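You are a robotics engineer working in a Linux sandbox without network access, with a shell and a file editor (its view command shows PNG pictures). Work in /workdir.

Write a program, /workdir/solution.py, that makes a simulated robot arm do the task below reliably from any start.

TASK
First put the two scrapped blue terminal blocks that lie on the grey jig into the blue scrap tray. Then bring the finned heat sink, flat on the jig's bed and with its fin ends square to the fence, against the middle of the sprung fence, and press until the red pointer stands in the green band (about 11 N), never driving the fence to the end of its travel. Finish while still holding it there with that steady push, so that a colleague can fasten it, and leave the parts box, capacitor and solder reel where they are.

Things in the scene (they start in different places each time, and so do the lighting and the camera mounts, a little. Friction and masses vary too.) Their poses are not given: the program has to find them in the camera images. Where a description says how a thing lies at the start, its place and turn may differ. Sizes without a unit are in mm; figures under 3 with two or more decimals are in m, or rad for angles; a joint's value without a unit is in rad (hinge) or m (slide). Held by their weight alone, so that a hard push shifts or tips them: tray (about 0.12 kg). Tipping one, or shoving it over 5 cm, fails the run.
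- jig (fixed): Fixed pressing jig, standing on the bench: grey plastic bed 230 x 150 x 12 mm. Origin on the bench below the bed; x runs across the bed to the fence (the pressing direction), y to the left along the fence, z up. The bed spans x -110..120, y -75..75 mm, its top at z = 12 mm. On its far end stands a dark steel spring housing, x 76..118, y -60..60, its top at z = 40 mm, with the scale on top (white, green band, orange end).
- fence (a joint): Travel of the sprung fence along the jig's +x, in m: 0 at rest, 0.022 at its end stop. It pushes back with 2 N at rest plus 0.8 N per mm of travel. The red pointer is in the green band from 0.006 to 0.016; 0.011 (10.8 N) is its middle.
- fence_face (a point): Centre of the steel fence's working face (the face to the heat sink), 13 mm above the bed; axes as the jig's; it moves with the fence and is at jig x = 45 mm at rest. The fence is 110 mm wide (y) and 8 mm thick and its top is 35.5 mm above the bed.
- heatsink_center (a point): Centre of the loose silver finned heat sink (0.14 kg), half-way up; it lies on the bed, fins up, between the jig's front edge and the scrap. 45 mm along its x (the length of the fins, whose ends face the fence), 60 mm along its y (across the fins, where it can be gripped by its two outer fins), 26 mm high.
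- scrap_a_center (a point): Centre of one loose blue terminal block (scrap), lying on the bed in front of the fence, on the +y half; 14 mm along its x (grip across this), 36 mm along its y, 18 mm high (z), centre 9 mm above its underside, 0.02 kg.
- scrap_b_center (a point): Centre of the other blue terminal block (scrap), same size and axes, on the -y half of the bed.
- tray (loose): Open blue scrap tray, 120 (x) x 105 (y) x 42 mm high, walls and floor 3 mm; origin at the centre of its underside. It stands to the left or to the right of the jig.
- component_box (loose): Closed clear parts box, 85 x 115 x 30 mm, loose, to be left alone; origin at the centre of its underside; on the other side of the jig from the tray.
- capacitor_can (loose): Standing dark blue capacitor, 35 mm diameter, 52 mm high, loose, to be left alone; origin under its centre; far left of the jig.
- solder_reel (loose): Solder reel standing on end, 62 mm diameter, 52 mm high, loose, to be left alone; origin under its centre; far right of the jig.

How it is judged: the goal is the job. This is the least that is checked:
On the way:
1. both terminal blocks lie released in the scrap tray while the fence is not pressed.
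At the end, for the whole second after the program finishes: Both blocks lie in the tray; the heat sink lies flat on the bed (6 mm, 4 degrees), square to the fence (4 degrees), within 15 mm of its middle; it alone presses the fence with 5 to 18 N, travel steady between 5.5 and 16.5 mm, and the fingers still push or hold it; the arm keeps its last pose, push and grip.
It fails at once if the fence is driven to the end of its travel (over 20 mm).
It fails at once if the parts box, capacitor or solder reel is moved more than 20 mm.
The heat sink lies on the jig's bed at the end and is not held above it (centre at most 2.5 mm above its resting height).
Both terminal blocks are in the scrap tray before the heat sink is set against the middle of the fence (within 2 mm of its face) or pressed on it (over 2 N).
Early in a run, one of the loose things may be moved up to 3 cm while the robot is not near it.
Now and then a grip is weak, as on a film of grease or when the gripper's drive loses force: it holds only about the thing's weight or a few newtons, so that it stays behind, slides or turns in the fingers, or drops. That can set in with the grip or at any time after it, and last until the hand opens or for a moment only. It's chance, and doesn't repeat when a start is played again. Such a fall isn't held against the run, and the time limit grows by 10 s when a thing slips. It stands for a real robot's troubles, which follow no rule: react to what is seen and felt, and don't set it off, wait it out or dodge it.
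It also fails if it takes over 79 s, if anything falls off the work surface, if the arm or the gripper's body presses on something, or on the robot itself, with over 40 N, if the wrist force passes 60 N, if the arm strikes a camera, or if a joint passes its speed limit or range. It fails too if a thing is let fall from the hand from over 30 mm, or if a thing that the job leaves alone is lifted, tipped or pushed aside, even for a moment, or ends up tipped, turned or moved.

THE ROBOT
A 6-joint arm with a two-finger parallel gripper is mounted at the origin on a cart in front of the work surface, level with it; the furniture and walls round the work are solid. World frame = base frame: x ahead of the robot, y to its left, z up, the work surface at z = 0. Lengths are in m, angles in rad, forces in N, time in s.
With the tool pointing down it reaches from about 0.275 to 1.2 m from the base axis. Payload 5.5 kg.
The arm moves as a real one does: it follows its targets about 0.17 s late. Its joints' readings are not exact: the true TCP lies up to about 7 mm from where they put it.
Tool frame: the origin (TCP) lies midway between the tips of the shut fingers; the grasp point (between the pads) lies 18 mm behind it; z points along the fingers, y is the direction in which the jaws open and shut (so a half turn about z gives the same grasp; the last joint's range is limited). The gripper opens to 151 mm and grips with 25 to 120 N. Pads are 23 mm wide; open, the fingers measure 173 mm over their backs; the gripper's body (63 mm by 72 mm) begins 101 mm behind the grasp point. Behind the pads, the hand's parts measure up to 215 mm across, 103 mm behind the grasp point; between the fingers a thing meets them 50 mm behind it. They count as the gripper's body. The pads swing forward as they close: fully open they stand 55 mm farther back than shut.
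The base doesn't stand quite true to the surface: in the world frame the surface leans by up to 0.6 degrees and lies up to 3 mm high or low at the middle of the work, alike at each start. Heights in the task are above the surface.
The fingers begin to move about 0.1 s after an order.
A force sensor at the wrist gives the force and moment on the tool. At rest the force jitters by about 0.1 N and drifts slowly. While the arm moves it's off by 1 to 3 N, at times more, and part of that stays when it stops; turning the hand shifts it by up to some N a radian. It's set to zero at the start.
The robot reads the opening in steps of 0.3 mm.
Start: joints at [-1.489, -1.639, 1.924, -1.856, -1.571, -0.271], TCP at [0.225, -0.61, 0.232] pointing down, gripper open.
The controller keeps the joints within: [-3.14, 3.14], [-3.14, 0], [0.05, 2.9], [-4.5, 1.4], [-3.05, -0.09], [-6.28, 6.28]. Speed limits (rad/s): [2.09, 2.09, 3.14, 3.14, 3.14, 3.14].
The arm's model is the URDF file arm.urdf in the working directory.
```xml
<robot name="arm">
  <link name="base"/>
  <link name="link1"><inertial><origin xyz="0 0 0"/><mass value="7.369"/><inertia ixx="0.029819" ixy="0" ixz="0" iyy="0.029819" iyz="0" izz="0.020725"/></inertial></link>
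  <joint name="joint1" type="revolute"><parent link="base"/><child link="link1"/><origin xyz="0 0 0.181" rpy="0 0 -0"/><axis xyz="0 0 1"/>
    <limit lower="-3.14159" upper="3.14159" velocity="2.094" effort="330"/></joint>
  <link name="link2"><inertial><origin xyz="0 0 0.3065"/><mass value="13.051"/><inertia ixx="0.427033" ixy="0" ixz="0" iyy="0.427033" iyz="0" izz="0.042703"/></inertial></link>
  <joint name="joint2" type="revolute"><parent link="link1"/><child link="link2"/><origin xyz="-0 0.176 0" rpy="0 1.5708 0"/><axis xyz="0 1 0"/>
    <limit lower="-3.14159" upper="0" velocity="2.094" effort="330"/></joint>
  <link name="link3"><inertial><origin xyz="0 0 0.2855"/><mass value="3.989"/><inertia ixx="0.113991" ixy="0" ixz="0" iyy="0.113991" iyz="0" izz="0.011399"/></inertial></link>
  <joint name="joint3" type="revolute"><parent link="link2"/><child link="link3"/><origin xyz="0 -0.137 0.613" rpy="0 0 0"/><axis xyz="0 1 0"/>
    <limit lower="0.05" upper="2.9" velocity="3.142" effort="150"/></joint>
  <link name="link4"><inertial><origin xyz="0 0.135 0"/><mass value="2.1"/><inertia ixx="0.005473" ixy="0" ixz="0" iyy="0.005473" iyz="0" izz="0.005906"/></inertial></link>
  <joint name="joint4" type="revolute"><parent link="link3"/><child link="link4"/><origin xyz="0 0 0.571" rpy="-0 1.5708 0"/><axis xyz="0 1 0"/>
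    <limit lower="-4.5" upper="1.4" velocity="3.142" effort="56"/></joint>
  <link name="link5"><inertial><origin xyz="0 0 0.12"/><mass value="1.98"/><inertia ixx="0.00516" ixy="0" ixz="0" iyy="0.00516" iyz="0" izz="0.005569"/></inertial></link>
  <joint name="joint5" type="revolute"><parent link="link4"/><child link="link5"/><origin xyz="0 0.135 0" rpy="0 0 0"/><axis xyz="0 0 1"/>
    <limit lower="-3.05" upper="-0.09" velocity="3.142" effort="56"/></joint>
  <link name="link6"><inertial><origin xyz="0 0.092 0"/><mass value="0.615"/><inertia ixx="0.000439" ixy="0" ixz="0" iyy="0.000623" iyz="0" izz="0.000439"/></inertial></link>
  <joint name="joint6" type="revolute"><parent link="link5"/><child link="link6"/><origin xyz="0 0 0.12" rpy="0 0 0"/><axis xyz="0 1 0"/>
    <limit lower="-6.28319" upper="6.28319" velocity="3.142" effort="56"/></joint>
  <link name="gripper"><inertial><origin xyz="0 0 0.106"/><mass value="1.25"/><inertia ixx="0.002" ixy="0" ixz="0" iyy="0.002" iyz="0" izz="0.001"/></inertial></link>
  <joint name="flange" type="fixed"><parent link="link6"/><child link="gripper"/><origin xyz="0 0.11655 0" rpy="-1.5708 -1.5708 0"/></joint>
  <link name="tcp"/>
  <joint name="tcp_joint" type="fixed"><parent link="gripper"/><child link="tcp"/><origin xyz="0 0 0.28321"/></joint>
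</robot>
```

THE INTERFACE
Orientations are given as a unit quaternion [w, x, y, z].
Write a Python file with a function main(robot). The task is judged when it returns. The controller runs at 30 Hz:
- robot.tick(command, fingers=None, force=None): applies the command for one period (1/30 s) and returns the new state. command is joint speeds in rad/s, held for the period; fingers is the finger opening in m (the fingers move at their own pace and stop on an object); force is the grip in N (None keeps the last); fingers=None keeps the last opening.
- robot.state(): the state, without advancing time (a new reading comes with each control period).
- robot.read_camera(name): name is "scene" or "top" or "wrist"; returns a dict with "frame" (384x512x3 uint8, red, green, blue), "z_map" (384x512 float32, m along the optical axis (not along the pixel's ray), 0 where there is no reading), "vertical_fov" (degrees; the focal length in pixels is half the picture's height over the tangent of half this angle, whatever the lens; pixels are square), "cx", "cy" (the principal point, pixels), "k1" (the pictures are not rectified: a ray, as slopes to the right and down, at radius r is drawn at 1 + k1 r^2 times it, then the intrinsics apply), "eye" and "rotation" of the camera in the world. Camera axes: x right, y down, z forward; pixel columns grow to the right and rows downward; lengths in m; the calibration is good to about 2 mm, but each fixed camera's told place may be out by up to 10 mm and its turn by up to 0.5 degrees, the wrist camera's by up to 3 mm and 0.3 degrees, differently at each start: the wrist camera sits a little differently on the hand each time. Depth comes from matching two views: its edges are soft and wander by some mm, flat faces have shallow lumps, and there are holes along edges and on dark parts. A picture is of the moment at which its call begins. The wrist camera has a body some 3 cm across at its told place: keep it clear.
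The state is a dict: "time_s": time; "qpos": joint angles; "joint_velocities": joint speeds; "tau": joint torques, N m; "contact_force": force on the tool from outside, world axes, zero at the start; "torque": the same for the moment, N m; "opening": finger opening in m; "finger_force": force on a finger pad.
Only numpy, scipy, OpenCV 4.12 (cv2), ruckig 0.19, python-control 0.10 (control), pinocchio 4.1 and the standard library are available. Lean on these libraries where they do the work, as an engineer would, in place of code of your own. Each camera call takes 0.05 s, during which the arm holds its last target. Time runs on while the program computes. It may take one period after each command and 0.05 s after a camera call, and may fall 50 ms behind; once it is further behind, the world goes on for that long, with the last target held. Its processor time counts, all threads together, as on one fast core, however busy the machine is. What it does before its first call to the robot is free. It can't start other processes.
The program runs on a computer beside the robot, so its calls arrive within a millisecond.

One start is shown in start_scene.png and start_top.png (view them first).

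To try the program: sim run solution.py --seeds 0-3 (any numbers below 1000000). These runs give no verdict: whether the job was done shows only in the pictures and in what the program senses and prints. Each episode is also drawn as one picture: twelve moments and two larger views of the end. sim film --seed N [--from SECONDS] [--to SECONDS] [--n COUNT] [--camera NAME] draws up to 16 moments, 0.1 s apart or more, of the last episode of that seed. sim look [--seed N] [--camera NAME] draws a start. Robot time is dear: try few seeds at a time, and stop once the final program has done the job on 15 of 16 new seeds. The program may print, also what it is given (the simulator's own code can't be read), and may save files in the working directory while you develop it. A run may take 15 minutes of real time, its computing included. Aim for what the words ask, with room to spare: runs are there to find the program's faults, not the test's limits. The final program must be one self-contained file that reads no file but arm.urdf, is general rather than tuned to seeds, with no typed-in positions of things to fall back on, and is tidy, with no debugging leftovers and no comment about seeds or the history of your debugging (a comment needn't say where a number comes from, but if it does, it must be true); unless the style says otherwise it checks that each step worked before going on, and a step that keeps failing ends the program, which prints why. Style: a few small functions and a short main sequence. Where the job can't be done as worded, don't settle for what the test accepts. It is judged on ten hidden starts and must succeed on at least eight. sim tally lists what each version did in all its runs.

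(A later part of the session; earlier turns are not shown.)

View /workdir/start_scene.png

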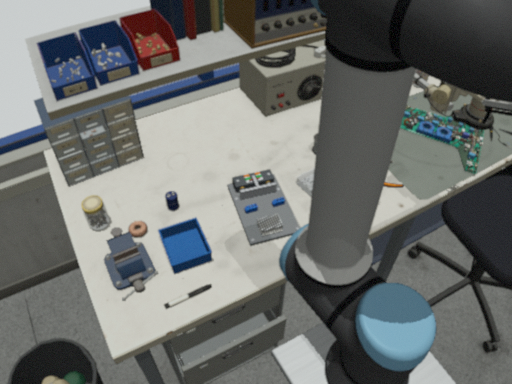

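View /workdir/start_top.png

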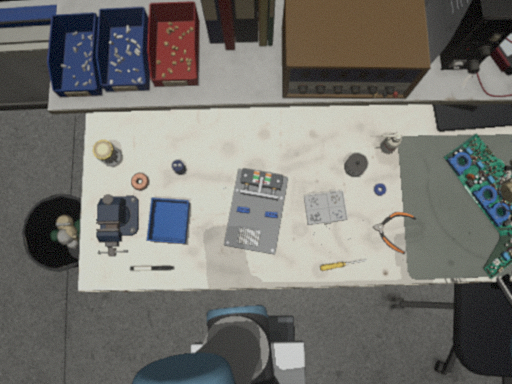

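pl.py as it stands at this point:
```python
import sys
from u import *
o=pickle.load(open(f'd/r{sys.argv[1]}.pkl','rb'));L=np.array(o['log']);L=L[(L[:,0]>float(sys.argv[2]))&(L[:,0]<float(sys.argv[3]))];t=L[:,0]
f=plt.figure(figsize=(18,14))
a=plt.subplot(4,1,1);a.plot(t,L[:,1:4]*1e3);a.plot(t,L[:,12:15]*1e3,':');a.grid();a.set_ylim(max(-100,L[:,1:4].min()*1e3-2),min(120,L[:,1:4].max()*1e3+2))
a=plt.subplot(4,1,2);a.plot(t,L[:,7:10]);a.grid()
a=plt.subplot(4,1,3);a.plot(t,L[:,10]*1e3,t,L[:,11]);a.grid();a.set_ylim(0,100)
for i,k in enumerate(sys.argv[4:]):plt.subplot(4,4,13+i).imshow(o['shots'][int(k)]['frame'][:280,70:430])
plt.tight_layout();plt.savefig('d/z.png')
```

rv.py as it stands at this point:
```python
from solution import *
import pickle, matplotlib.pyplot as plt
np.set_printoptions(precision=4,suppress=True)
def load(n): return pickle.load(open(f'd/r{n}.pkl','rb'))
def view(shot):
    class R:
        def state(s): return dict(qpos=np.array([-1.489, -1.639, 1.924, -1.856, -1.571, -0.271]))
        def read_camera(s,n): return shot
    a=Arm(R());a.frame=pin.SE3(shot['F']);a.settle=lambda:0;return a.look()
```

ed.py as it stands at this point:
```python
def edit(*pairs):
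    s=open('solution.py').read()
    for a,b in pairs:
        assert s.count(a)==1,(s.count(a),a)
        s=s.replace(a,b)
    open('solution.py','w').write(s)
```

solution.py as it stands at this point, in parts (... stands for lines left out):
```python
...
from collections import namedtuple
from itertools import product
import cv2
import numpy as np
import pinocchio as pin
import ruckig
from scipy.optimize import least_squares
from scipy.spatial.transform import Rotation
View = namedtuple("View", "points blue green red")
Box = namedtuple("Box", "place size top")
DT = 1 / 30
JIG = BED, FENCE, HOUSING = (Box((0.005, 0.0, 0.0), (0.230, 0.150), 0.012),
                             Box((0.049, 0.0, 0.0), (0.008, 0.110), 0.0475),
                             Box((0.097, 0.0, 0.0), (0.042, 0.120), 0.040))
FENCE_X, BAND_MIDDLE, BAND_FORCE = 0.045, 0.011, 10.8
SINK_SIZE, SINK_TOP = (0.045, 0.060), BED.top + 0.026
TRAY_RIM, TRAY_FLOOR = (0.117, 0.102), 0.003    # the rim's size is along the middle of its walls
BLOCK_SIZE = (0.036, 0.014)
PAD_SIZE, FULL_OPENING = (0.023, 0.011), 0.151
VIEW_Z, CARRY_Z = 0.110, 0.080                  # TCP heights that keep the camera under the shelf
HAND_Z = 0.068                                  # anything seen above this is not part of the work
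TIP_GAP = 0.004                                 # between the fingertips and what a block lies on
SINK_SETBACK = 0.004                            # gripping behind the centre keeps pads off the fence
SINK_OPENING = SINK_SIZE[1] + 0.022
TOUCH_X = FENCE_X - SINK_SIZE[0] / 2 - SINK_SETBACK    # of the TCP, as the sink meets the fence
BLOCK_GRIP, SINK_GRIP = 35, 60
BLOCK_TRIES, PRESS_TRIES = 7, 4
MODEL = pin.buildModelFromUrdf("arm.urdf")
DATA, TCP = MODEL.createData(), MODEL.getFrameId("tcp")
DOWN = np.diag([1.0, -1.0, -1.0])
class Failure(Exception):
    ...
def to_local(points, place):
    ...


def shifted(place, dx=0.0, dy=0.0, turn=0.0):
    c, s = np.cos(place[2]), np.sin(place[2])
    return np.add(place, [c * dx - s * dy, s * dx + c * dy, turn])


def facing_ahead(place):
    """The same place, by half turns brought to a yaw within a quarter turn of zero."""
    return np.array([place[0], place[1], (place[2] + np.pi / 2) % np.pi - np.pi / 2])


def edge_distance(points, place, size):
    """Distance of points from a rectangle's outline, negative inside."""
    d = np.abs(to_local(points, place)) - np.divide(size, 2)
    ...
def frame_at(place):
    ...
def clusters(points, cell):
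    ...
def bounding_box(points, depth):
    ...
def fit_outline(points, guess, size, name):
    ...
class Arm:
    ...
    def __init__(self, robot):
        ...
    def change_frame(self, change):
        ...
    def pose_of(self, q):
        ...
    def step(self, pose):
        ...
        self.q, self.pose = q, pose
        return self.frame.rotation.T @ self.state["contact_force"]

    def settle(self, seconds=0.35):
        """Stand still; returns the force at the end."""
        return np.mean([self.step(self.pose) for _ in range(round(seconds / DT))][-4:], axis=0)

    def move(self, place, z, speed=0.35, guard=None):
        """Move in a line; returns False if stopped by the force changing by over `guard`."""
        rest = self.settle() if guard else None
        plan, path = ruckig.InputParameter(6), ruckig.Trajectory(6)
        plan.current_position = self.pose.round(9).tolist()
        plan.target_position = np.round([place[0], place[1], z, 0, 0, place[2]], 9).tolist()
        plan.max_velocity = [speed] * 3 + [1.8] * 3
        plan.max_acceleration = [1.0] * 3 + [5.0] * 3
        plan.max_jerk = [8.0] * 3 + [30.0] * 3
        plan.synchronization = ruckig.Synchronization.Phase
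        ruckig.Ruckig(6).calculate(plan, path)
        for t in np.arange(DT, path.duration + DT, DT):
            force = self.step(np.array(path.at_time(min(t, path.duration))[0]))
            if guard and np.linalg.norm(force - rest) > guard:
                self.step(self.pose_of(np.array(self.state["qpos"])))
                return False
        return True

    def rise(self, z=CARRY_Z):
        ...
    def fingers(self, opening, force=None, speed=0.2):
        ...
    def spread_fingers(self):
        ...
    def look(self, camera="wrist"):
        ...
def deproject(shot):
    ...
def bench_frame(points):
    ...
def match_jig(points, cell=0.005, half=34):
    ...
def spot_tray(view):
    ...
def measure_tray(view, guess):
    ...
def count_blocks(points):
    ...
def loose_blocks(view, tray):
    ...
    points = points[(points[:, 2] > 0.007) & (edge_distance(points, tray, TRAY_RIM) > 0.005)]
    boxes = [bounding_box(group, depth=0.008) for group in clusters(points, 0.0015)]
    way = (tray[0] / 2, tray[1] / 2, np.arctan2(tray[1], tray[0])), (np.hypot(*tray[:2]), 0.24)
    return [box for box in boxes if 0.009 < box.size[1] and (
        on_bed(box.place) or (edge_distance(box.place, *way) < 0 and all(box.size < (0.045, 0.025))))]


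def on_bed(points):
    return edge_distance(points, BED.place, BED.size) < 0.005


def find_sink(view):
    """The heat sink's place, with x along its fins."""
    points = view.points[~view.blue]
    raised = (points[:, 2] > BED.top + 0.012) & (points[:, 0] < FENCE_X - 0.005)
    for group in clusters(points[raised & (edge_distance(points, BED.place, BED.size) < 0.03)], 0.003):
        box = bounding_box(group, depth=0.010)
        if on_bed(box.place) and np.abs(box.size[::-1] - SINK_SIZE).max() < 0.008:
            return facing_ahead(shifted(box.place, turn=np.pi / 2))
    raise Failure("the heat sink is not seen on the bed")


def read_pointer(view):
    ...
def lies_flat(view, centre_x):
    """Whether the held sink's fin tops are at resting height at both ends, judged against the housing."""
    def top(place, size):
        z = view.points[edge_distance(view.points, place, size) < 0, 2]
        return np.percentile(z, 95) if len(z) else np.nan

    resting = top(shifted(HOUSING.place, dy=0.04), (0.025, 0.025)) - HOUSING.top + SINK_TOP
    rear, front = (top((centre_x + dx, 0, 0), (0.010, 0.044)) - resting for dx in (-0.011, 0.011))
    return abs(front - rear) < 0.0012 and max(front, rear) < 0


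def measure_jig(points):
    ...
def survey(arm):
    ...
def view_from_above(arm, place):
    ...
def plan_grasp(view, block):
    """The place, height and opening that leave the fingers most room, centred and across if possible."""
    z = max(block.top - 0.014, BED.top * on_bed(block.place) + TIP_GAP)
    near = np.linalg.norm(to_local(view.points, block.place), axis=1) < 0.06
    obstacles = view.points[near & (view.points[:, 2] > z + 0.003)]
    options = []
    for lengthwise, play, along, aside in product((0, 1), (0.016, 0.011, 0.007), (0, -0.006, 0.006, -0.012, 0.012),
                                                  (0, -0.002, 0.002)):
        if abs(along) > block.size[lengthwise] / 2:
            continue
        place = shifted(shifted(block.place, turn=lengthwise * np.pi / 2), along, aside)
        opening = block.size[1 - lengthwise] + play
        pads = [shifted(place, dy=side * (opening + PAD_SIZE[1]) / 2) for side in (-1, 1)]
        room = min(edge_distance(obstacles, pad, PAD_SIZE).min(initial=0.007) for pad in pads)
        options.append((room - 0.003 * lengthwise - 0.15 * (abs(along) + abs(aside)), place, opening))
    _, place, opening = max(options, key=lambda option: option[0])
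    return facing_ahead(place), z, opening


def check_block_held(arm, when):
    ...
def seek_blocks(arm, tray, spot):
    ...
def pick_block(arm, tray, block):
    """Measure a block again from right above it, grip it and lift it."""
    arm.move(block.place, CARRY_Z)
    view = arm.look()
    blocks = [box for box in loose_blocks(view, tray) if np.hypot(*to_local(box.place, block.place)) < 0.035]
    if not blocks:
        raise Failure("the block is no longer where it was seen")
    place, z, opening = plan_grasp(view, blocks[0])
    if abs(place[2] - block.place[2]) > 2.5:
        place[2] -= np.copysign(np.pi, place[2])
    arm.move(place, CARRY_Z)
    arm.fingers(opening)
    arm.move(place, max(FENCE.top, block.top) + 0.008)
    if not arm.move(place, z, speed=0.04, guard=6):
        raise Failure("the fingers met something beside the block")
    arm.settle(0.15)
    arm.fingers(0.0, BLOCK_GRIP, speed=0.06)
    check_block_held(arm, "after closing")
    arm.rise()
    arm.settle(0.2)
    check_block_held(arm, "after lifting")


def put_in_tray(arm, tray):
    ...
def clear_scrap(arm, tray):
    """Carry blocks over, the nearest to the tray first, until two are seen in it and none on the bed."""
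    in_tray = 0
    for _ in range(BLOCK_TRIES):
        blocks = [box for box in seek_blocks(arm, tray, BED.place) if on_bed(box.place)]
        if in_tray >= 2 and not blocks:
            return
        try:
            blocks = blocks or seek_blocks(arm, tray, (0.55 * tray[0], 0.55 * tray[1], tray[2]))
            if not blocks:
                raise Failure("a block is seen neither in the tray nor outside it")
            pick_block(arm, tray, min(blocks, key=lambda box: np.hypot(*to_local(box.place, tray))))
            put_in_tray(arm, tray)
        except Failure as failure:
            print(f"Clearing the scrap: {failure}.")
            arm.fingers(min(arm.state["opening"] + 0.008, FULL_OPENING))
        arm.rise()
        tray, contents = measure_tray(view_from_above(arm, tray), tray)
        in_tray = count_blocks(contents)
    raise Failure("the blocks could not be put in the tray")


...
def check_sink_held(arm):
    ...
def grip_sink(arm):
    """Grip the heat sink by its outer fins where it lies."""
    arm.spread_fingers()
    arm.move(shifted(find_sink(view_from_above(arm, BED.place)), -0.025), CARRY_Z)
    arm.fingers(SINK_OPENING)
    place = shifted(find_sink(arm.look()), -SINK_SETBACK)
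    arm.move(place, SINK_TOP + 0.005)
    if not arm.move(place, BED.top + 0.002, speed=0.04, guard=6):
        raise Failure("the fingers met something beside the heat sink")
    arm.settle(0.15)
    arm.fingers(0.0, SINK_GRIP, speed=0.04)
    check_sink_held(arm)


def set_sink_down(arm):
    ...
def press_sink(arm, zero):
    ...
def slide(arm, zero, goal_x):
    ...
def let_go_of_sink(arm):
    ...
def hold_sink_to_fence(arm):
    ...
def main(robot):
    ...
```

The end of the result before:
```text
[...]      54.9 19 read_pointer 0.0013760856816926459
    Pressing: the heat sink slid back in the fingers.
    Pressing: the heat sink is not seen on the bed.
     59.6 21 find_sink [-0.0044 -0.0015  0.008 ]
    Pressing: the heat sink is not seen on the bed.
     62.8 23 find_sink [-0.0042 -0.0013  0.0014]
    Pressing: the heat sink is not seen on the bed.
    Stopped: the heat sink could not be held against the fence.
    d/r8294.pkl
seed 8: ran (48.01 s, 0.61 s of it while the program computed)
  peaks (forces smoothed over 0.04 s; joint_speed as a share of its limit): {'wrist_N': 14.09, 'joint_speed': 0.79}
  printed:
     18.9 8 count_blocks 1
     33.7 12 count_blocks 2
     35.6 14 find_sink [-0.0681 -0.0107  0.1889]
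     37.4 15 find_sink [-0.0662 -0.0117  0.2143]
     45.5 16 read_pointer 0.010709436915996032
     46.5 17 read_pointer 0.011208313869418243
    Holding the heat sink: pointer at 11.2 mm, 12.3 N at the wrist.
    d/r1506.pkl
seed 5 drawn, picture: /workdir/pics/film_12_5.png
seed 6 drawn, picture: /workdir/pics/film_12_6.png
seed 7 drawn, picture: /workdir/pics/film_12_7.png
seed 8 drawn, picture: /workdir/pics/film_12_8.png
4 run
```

```bash
cd /workdir; sed -n '/^seed 7: /,/r8294/p' o.txt; python3 pl.py 8294 46 60; python3 -c "
from rv import *
o=load('8294');f,ax=plt.subplots(3,4,figsize=(20,12));ax=ax.ravel()
for a,k in zip(ax,[0,5,6,8,17,18,19,20,21,22]): a.imshow(o['shots'][k]['frame']);a.set_title(k)
for a,k in zip(ax[10:],[20,22]):
  P=view(o['shots'][k]).points;P=P[(abs(P[:,1])<.07)&(abs(P[:,0])<.07)]*1e3;P=P[P[:,2].argsort()];a.scatter(-P[:,1],P[:,0],c=P[:,2],s=4,cmap='turbo');a.set_aspect(1)
for k in range(17,25):
  P=view(o['shots'][k]).points;P=P[(P[:,2]>.024)&(P[:,0]<.04)&on_bed(P)];print(k,[(len(g),bounding_box(g,.01)) for g in clusters(P,.003)])
plt.tight_layout();plt.savefig('d/m.png')"
```

View /workdir/d/m.png

View /workdir/d/z.png

```text
seed 7: ran (66.34 s, 0.46 s of it while the program computed)
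  peaks (forces smoothed over 0.04 s; joint_speed as a share of its limit): {'wrist_N': 12.78, 'joint_speed': 0.69}
  printed:
      0.7 1 match_jig [ 0.5222 -0.0324 -0.1745]
      0.7 1 frame_at [ 0.5222 -0.0324 -0.1736]
      1.4 2 spot_tray [-0.0413  0.1865  0.2677]
      4.4 4 frame_at [-0.0041 -0.0076  0.0112]
      5.2 5 loose_blocks [array([0.01  , 0.0423, 1.4159, 0.0343, 0.015 , 0.0305]), array([-0.0252, -0.0572,  0.0309,  0.0353,  0.0157,  0.0305])]
      6.9 6 loose_blocks [array([0.0121, 0.0426, 1.4058, 0.0373, 0.0139, 0.0307]), array([-0.0197, -0.0575,  0.0313,  0.0279,  0.0196,  0.0307])]
      6.9 6 plan_grasp (array([0.0121, 0.0426, 1.4058]), np.float64(0.016655115904933612), np.float64(0.029885202817618847))
    Clearing the scrap: no block in the fingers after lifting.
     13.7 7 measure_tray (array([-0.0457,  0.1793,  0.2633]), 0)
     13.7 7 count_blocks 0
     15.1 8 loose_blocks [array([0.011 , 0.0424, 1.3893, 0.0351, 0.015 , 0.0304]), array([-0.025 , -0.0574,  0.0592,  0.0344,  0.0154,  0.0307])]
     16.8 9 loose_blocks [array([0.0128, 0.0426, 1.4119, 0.0375, 0.0141, 0.0306]), array([-0.0194, -0.0569,  0.0133,  0.0266,  0.0192,  0.0306])]
     16.8 9 plan_grasp (array([0.0128, 0.0426, 1.4119]), np.float64(0.016632945783391438), np.float64(0.030076312072575093))
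     23.2 10 measure_tray (array([-0.0463,  0.1788,  0.2634]), 0)
     28.4 11 measure_tray (array([-0.0463,  0.1787,  0.2625]), 766)
     28.4 11 count_blocks 1
     29.8 12 loose_blocks [array([-0.0255, -0.0575,  0.0672,  0.035 ,  0.0152,  0.0305])]
     30.8 13 loose_blocks [array([-0.0256, -0.0576,  0.0563,  0.0362,  0.0137,  0.0299])]
     30.8 13 plan_grasp (array([-0.0256, -0.0576,  0.0563]), np.float64(0.016), np.float64(0.029697302900254727))
     37.3 14 measure_tray (array([-0.0463,  0.1789,  0.2625]), 705)
     42.0 15 measure_tray (array([-0.0464,  0.1787,  0.2633]), 1431)
     42.0 15 count_blocks 2
     43.5 16 loose_blocks []
     43.9 17 find_sink [-0.0668  0.0122 -1.3938]
     46.3 18 find_sink [-0.0641  0.0156 -1.3793]
     54.9 19 read_pointer 0.0013760856816926459
    Pressing: the heat sink slid back in the fingers.
    Pressing: the heat sink is not seen on the bed.
     59.6 21 find_sink [-0.0044 -0.0015  0.008 ]
    Pressing: the heat sink is not seen on the bed.
     62.8 23 find_sink [-0.0042 -0.0013  0.0014]
    Pressing: the heat sink is not seen on the bed.
    Stopped: the heat sink could not be held against the fence.
    d/r8294.pkl
17 [(3412, Box(place=array([-0.0668,  0.0122,  0.177 ]), size=array([0.066 , 0.0471]), top=np.float64(0.03566542782817886)))]
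18 [(2314, Box(place=array([-0.0641,  0.0156,  0.1915]), size=array([0.0634, 0.0486]), top=np.float64(0.03442625430585247)))]
19 [(3989, Box(place=array([ 0.0271, -0.0034,  1.5674]), size=array([0.0892, 0.0249]), top=np.float64(0.05083562443710389)))]
20 [(986, Box(place=array([-0.0041,  0.015 ,  0.0001]), size=array([0.0472, 0.0294]), top=np.float64(0.033565873876478754))), (620, Box(place=array([-0.0045, -0.0236,  0.0247]), size=array([0.0484, 0.0173]), top=np.float64(0.03347126280768746))), (264, Box(place=array([-0.004 , -0.0073,  0.0034]), size=array([0.0455, 0.0087]), top=np.float64(0.03007154661392134)))]
21 [(1861, Box(place=array([-0.0044, -0.0015, -1.5628]), size=array([0.062 , 0.0476]), top=np.float64(0.03349722318730811)))]
22 [(1191, Box(place=array([-0.0052,  0.0156,  0.0014]), size=array([0.0489, 0.0298]), top=np.float64(0.034514453745620746))), (999, Box(place=array([-0.0046, -0.0178,  0.0059]), size=array([0.048 , 0.0293]), top=np.float64(0.033603918209423066)))]
23 [(1806, Box(place=array([-0.0042, -0.0013, -1.5694]), size=array([0.0616, 0.0474]), top=np.float64(0.03342225070470663)))]
24 [(1316, Box(place=array([-0.0045, -0.0145, -0.0028]), size=array([0.0482, 0.0359]), top=np.float64(0.0337574435156341))), (989, Box(place=array([-0.0048,  0.0187, -0.0138]), size=array([0.0476, 0.0232]), top=np.float64(0.034811428682889604)))]
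```

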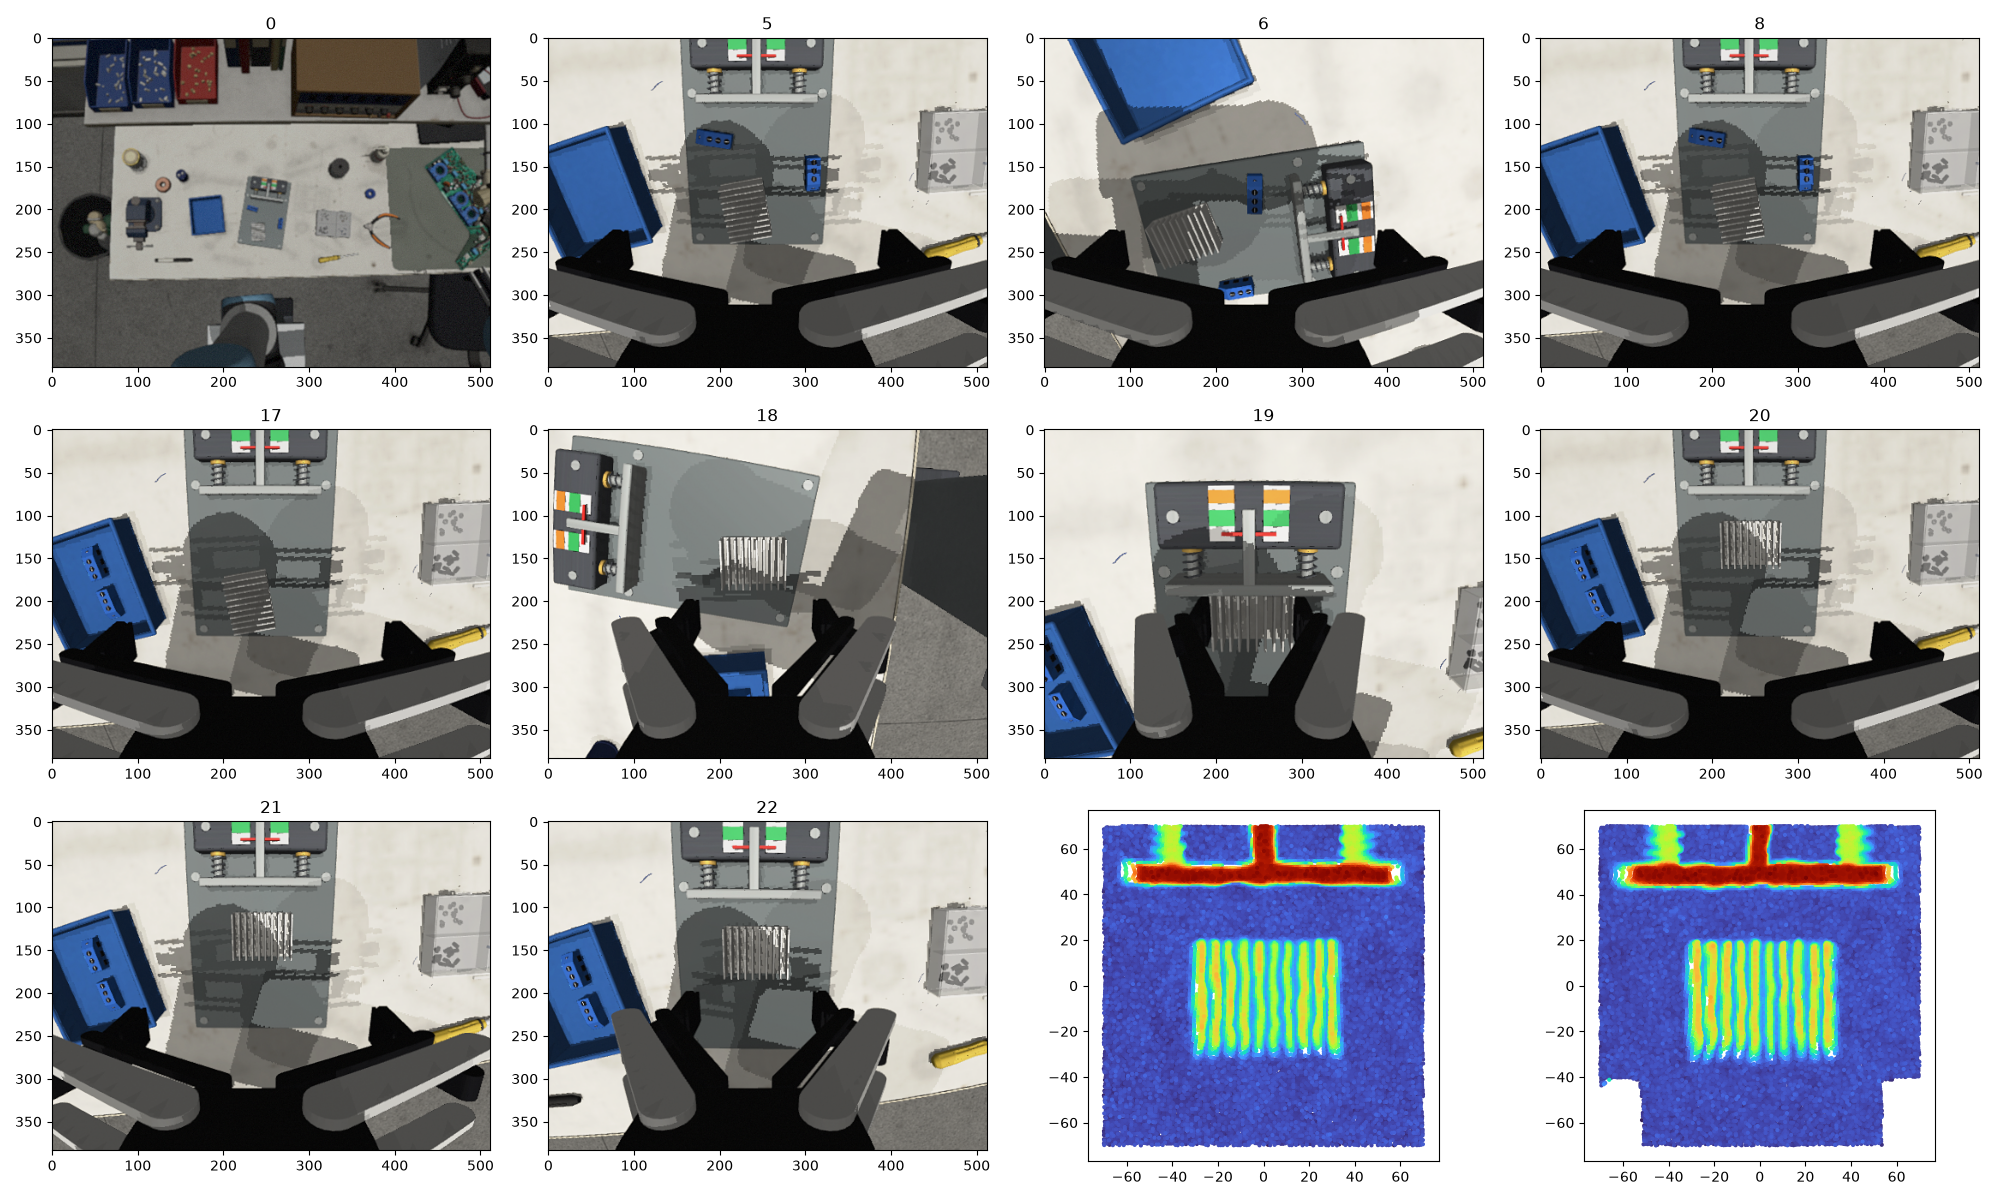

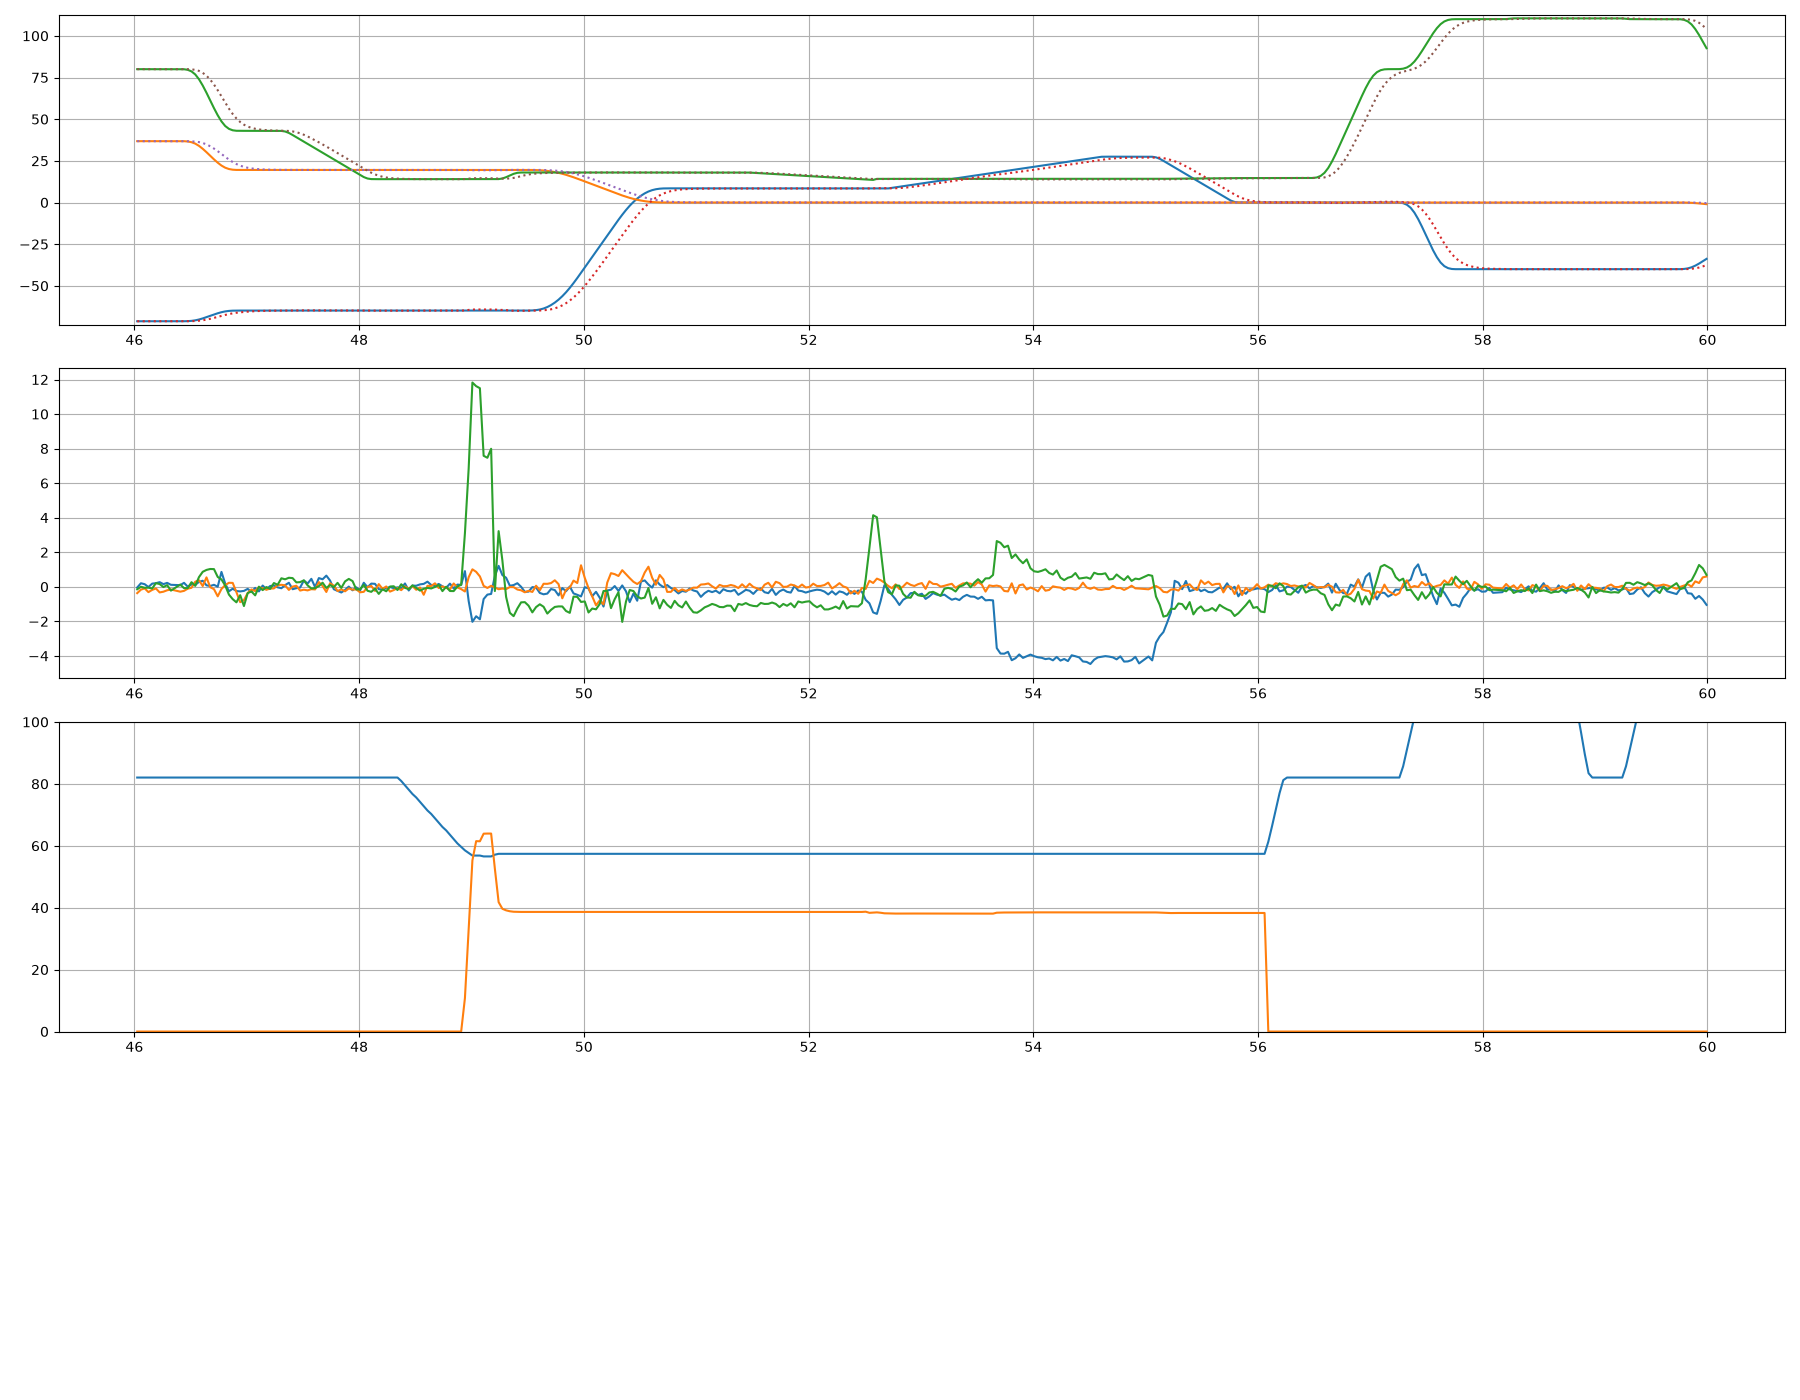

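```bash
cd /workdir; python3 - <<'E'
from ed import edit
edit(('''def facing_ahead(place):
    """The same place, by half turns brought to a yaw within a quarter turn of zero."""
    return np.array([place[0], place[1], (place[2] + np.pi / 2) % np.pi - np.pi / 2])''',
'''def facing_ahead(place, ahead=0.0):
    """The same place, by half turns brought to a yaw within a quarter turn of `ahead`."""
    return shifted(place, turn=np.pi * round((ahead - place[2]) / np.pi))'''),
('''    if abs(place[2] - block.place[2]) > 2.5:
        place[2] -= np.copysign(np.pi, place[2])
''','''    place = facing_ahead(place, block.place[2] / 2)
'''),
('return facing_ahead(place), z, opening','return place, z, opening'),
('< 0.03)], 0.003):','< 0.03)], 0.007):'),
('SINK_SIZE).max() < 0.008','SINK_SIZE).max() < 0.012'),
('''    arm.move(shifted(find_sink(view_from_above(arm, BED.place)), -0.025), CARRY_Z)
    arm.fingers(SINK_OPENING)
    place = shifted(find_sink(arm.look()), -SINK_SETBACK)
''','''    place = find_sink(view_from_above(arm, BED.place))
    arm.move(shifted(place, -0.025), CARRY_Z)
    arm.fingers(SINK_OPENING)
    place = shifted(facing_ahead(find_sink(arm.look()), place[2]), -SINK_SETBACK)
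'''),
('max(front, rear) < 0\n','max(front, rear) < -0.0015    # thin fins read 3 mm low\n'),
('speed=0.35, guard','speed=0.3, guard'),('[1.8] * 3','[1.4] * 3'),
('''    blocks = [box for box in loose_blocks(view, tray) if np.hypot(*to_local(box.place, block.place)) < 0.035]
    if not blocks:
        raise Failure("the block is no longer where it was seen")
    place, z, opening = plan_grasp(view, blocks[0])
''','''    place, z, opening = plan_grasp(view, nearest_block(loose_blocks(view, tray), block.place))
'''),
('''            if not blocks:
                raise Failure("a block is seen neither in the tray nor outside it")
            pick_block(arm, tray, min(blocks, key=lambda box: np.hypot(*to_local(box.place, tray))))
''','''            pick_block(arm, tray, nearest_block(blocks, tray))
'''),
('def on_bed(points):','''def nearest_block(blocks, place):
    if not blocks:
        raise Failure("a block is seen neither in the tray nor outside it")
    return min(blocks, key=lambda box: np.hypot(*to_local(box.place, place)))


def on_bed(points):'''))
E
python3 -c "
from rv import *
for k in [17,18,20,21,22,24]: print(find_sink(view(load('8294')['shots'][k])))
for n in ['3964','4338','1506']:
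  for s in load(n)['shots'][-2:]:
    v=view(s);t=read_pointer(v);c=.045+t-.0225
    top=lambda p,z:np.percentile(v.points[edge_distance(v.points,p,z)<0,2],95)
    r=top(shifted(HOUSING.place,dy=.04),(.025,.025))-.002
    print(t,[round(1e3*(top((c+d,0,0),(.01,.044))-r),2) for d in(-.011,.011)])
"
cat > fault.py <<'E'

_t=Rec.tick; DROPS=[0.105,0.16]; FS={'n':0}
def _tick(s,c,**k):
    A=CUR['a']
    if DROPS and A.state['finger_force']>10 and A.pose[2]>.079 and abs(A.pose[1])>DROPS[0]-.03 and FS['n']==0:
        DROPS.pop(0);FS['n']=8;k['fingers']=A.state['opening']+.008;print('INJECT',A.state['time_s'])
    elif FS['n']:
        FS['n']-=1
        if FS['n']==0:k['fingers']=0.
    return _t(s,c,**k)
Rec.tick=_tick
E
cat solution.py tail.py fault.py > devf.py; sim run devf.py --seeds 9-11 > o.txt; grep -vE "frame_at|match_jig|spot_tray" o.txt
```

```text
[-0.0668  0.0122 -1.3938]
[-0.0641  0.0156 -1.3793]
[-0.0045 -0.0015  0.0051]
[-0.0044 -0.0015  0.008 ]
[-0.0051 -0.001   0.0028]
[-0.0046 -0.001   0.0064]
0.0096919319385919 [np.float64(-3.43), np.float64(-3.07)]
0.010723806625515295 [np.float64(-3.3), np.float64(-3.0)]
0.009377872270787097 [np.float64(-2.92), np.float64(-2.81)]
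0.010708091529042951 [np.float64(-2.98), np.float64(-2.74)]
0.010709436915996032 [np.float64(-3.63), np.float64(-3.39)]
0.011208313869418243 [np.float64(-3.21), np.float64(-3.29)]
seed 9: ran (55.47 s, 0.72 s of it while the program computed)
  peaks (forces smoothed over 0.04 s; joint_speed as a share of its limit): {'wrist_N': 13.26, 'joint_speed': 0.46}
  printed:
      5.3 5 loose_blocks [array([-0.0264, -0.0446,  1.4547,  0.0358,  0.0156,  0.0305]), array([-0.0025,  0.042 ,  1.2544,  0.0349,  0.0155,  0.0305])]
      7.2 6 loose_blocks [array([0.0002, 0.0449, 1.2623, 0.0351, 0.014 , 0.0304]), array([-0.0235, -0.0407,  1.4587,  0.0364,  0.013 ,  0.03  ])]
      7.2 6 plan_grasp (array([-0.0235, -0.0407,  1.4587]), np.float64(0.016), np.float64(0.028973821721971035))
    INJECT 12.7
     14.1 7 measure_tray (array([-0.0012, -0.1995, -0.1202]), 0)
    Clearing the scrap: no block in the fingers over the tray.
     14.9 8 measure_tray (array([-0.0012, -0.1995, -0.1211]), 0)
     14.9 8 count_blocks 0
     16.5 9 loose_blocks [array([-0.0274, -0.1171,  0.5765,  0.0377,  0.019 ,  0.0147]), array([-0.0026,  0.0418,  1.241 ,  0.035 ,  0.015 ,  0.0305])]
     18.2 10 loose_blocks [array([0.0002, 0.044 , 1.2444, 0.0374, 0.0137, 0.0308])]
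     18.2 10 plan_grasp (array([0.0002, 0.044 , 1.2444]), np.float64(0.016847795598250483), np.float64(0.029710449449718))
    INJECT 24.0667
     24.9 11 measure_tray (array([-0.0011, -0.1994, -0.1177]), 653)
    Clearing the scrap: no block in the fingers over the tray.
     25.7 12 measure_tray (array([-0.0011, -0.1994, -0.1179]), 632)
     25.7 12 count_blocks 1
     27.2 13 loose_blocks [array([-0.0273, -0.1169,  0.5936,  0.0378,  0.019 ,  0.0144])]
     28.5 14 loose_blocks [array([-0.0281, -0.1161,  0.5857,  0.0361,  0.0184,  0.0137])]
     29.8 15 loose_blocks [array([-0.0264, -0.1152,  0.5895,  0.0365,  0.0177,  0.0134])]
     29.8 15 plan_grasp (array([-0.0164, -0.1086,  0.5895]), np.float64(0.004), np.float64(0.03367837814986706))
     36.5 16 measure_tray (array([-0.0011, -0.1994, -0.1183]), 652)
     40.8 17 measure_tray (array([-0.0012, -0.1994, -0.118 ]), 1401)
     40.8 17 count_blocks 2
     42.3 18 loose_blocks []
     42.7 19 find_sink [-0.0725  0.031  -0.2498]
     44.5 20 find_sink [-0.0713  0.0308 -0.2937]
     52.8 21 read_pointer 0.009436600855385766
     54.0 22 read_pointer 0.010808298464206473
    Holding the heat sink: pointer at 10.8 mm, 12.1 N at the wrist.
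    d/r5287.pkl
seed 10: ran (72.01 s, 1.24 s of it while the program computed)
  peaks (forces smoothed over 0.04 s; joint_speed as a share of its limit): {'wrist_N': 14.48, 'joint_speed': 0.59}
  printed:
      5.6 5 loose_blocks [array([ 0.007 , -0.0387, -1.2648,  0.0351,  0.0153,  0.0303]), array([0.0016, 0.0421, 1.3636, 0.0345, 0.0155, 0.0304])]
      7.4 6 loose_blocks [array([0.0024, 0.0403, 1.3667, 0.0381, 0.0138, 0.0302]), array([ 0.0073, -0.0387, -1.3002,  0.0338,  0.0162,  0.0302])]
      7.4 6 plan_grasp (array([0.0024, 0.0403, 1.3667]), np.float64(0.016224982165509112), np.float64(0.029834284618496895))
    INJECT 12.725
     13.9 7 measure_tray (array([0.008 , 0.2164, 0.2898]), 0)
    Clearing the scrap: no block in the fingers over the tray.
     14.7 8 measure_tray (array([0.008 , 0.2163, 0.2899]), 0)
     14.7 8 count_blocks 0
     16.4 9 loose_blocks [array([ 0.0067, -0.0384, -1.2456,  0.0355,  0.0154,  0.0306]), array([-0.0169,  0.0941,  1.0732,  0.0362,  0.0177,  0.0184])]
     18.2 10 loose_blocks [array([ 0.0085, -0.0372, -1.265 ,  0.0363,  0.0137,  0.0302])]
     18.2 10 plan_grasp (array([ 0.0085, -0.0372, -1.265 ]), np.float64(0.016153881825751525), np.float64(0.029661565259099007))
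    INJECT 24.1917
     25.1 11 measure_tray (array([0.008 , 0.2157, 0.2804]), 0)
    Clearing the scrap: no block in the fingers over the tray.
     26.0 12 measure_tray (array([0.0081, 0.2158, 0.2793]), 0)
     26.0 12 count_blocks 0
     27.6 13 loose_blocks [array([0.0032, 0.1326, 0.7993, 0.0366, 0.022 , 0.0146]), array([-0.0171,  0.0929,  1.0141,  0.0365,  0.0177,  0.0184])]
     28.9 14 loose_blocks [array([0.0032, 0.133 , 0.8047, 0.0362, 0.0189, 0.0153]), array([-0.0165,  0.0933,  0.9316,  0.0361,  0.0143,  0.0193])]
     30.1 15 loose_blocks [array([0.003 , 0.1324, 0.8098, 0.0384, 0.0175, 0.015 ]), array([-0.0167,  0.0922,  0.9196,  0.0387,  0.014 ,  0.0188])]
     30.1 15 plan_grasp (array([0.0003, 0.1267, 0.8098]), np.float64(0.004), np.float64(0.0244920242279768))
     36.6 16 measure_tray (array([0.0079, 0.2157, 0.2808]), 0)
     41.8 17 measure_tray (array([0.008 , 0.2157, 0.2787]), 894)
     41.8 17 count_blocks 1
     43.4 18 loose_blocks [array([-0.0173,  0.0932,  0.9572,  0.0361,  0.0169,  0.0183])]
     44.6 19 loose_blocks [array([-0.0167,  0.0934,  0.938 ,  0.0364,  0.0144,  0.019 ])]
     46.0 20 loose_blocks [array([-0.0164,  0.0914,  0.9397,  0.0379,  0.0136,  0.0186])]
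     46.0 20 plan_grasp (array([-0.0094,  0.1011,  0.9397]), np.float64(0.004603188574445501), np.float64(0.02456196403503418))
     52.6 21 measure_tray (array([0.0079, 0.2157, 0.2813]), 848)
     57.4 22 measure_tray (array([0.0078, 0.2156, 0.2793]), 1546)
     57.4 22 count_blocks 2
     59.1 23 loose_blocks []
     59.5 24 find_sink [-0.0707 -0.0155  0.1969]
     61.2 25 find_sink [-0.0696 -0.0153  0.2128]
     69.4 26 read_pointer 0.00968407546749174
     70.5 27 read_pointer 0.011012439331790552
    Holding the heat sink: pointer at 11.0 mm, 12.7 N at the wrist.
    d/r3467.pkl
seed 11: ran (57.5 s, 0.85 s of it while the program computed)
  peaks (forces smoothed over 0.04 s; joint_speed as a share of its limit): {'wrist_N': 14.65, 'joint_speed': 0.47}
  printed:
      5.7 5 loose_blocks [array([-0.0064, -0.0282, -0.7212,  0.0362,  0.0151,  0.0302]), array([ 0.0127,  0.0456, -1.5448,  0.0359,  0.0147,  0.0302])]
      7.6 6 loose_blocks [array([-0.0076, -0.0221, -0.7046,  0.0352,  0.0136,  0.0304]), array([ 0.0126,  0.0521, -1.5408,  0.0364,  0.0131,  0.0306])]
      7.6 6 plan_grasp (array([ 0.0126,  0.0521, -1.5408]), np.float64(0.016636623125584636), np.float64(0.029119244016706944))
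    INJECT 13.1
     14.7 7 measure_tray (array([-0.0109,  0.1947,  0.2918]), 0)
    Clearing the scrap: no block in the fingers over the tray.
     15.6 8 measure_tray (array([-0.0107,  0.1946,  0.2928]), 0)
     15.6 8 count_blocks 0
     17.0 9 loose_blocks [array([-0.0066, -0.0282, -0.7303,  0.0365,  0.0147,  0.0303]), array([-0.031 ,  0.112 , -1.4681,  0.037 ,  0.0187,  0.0143])]
     18.4 10 loose_blocks [array([-0.009 , -0.0245, -0.7421,  0.0365,  0.0139,  0.0298])]
     18.4 10 plan_grasp (array([-0.009 , -0.0245, -0.7421]), np.float64(0.016), np.float64(0.02991061581671238))
    INJECT 24.1833
     24.9 11 measure_tray (array([-0.0115,  0.1951,  0.2866]), 331)
    Clearing the scrap: no block in the fingers over the tray.
     25.7 12 measure_tray (array([-0.0114,  0.1951,  0.2884]), 335)
     25.7 12 count_blocks 1
     27.3 13 loose_blocks [array([-0.0311,  0.112 , -1.489 ,  0.0375,  0.0192,  0.0143])]
     28.5 14 loose_blocks [array([-0.0296,  0.1123, -1.4775,  0.0359,  0.0198,  0.0157])]
     30.6 15 loose_blocks [array([-0.031 ,  0.1158, -1.4703,  0.0316,  0.0178,  0.0156])]
     30.6 15 plan_grasp (array([-0.031 ,  0.1158, -1.4703]), np.float64(0.004), np.float64(0.03382497577369213))
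     38.0 16 measure_tray (array([-0.0115,  0.1951,  0.2859]), 321)
     42.8 17 measure_tray (array([-0.0114,  0.1951,  0.2867]), 1140)
     42.8 17 count_blocks 2
     44.3 18 loose_blocks []
     44.7 19 find_sink [-0.0612  0.0219 -0.5393]
     46.7 20 find_sink [-0.0609  0.025  -0.5518]
     54.9 21 read_pointer 0.009338720807423734
     56.0 22 read_pointer 0.01092716503412973
    Holding the heat sink: pointer at 10.9 mm, 12.9 N at the wrist.
    d/r9511.pkl
seed 9 drawn, picture: /workdir/pics/film_15_9.png
seed 10 drawn, picture: /workdir/pics/film_15_10.png
seed 11 drawn, picture: /workdir/pics/film_15_11.png
3 run
```

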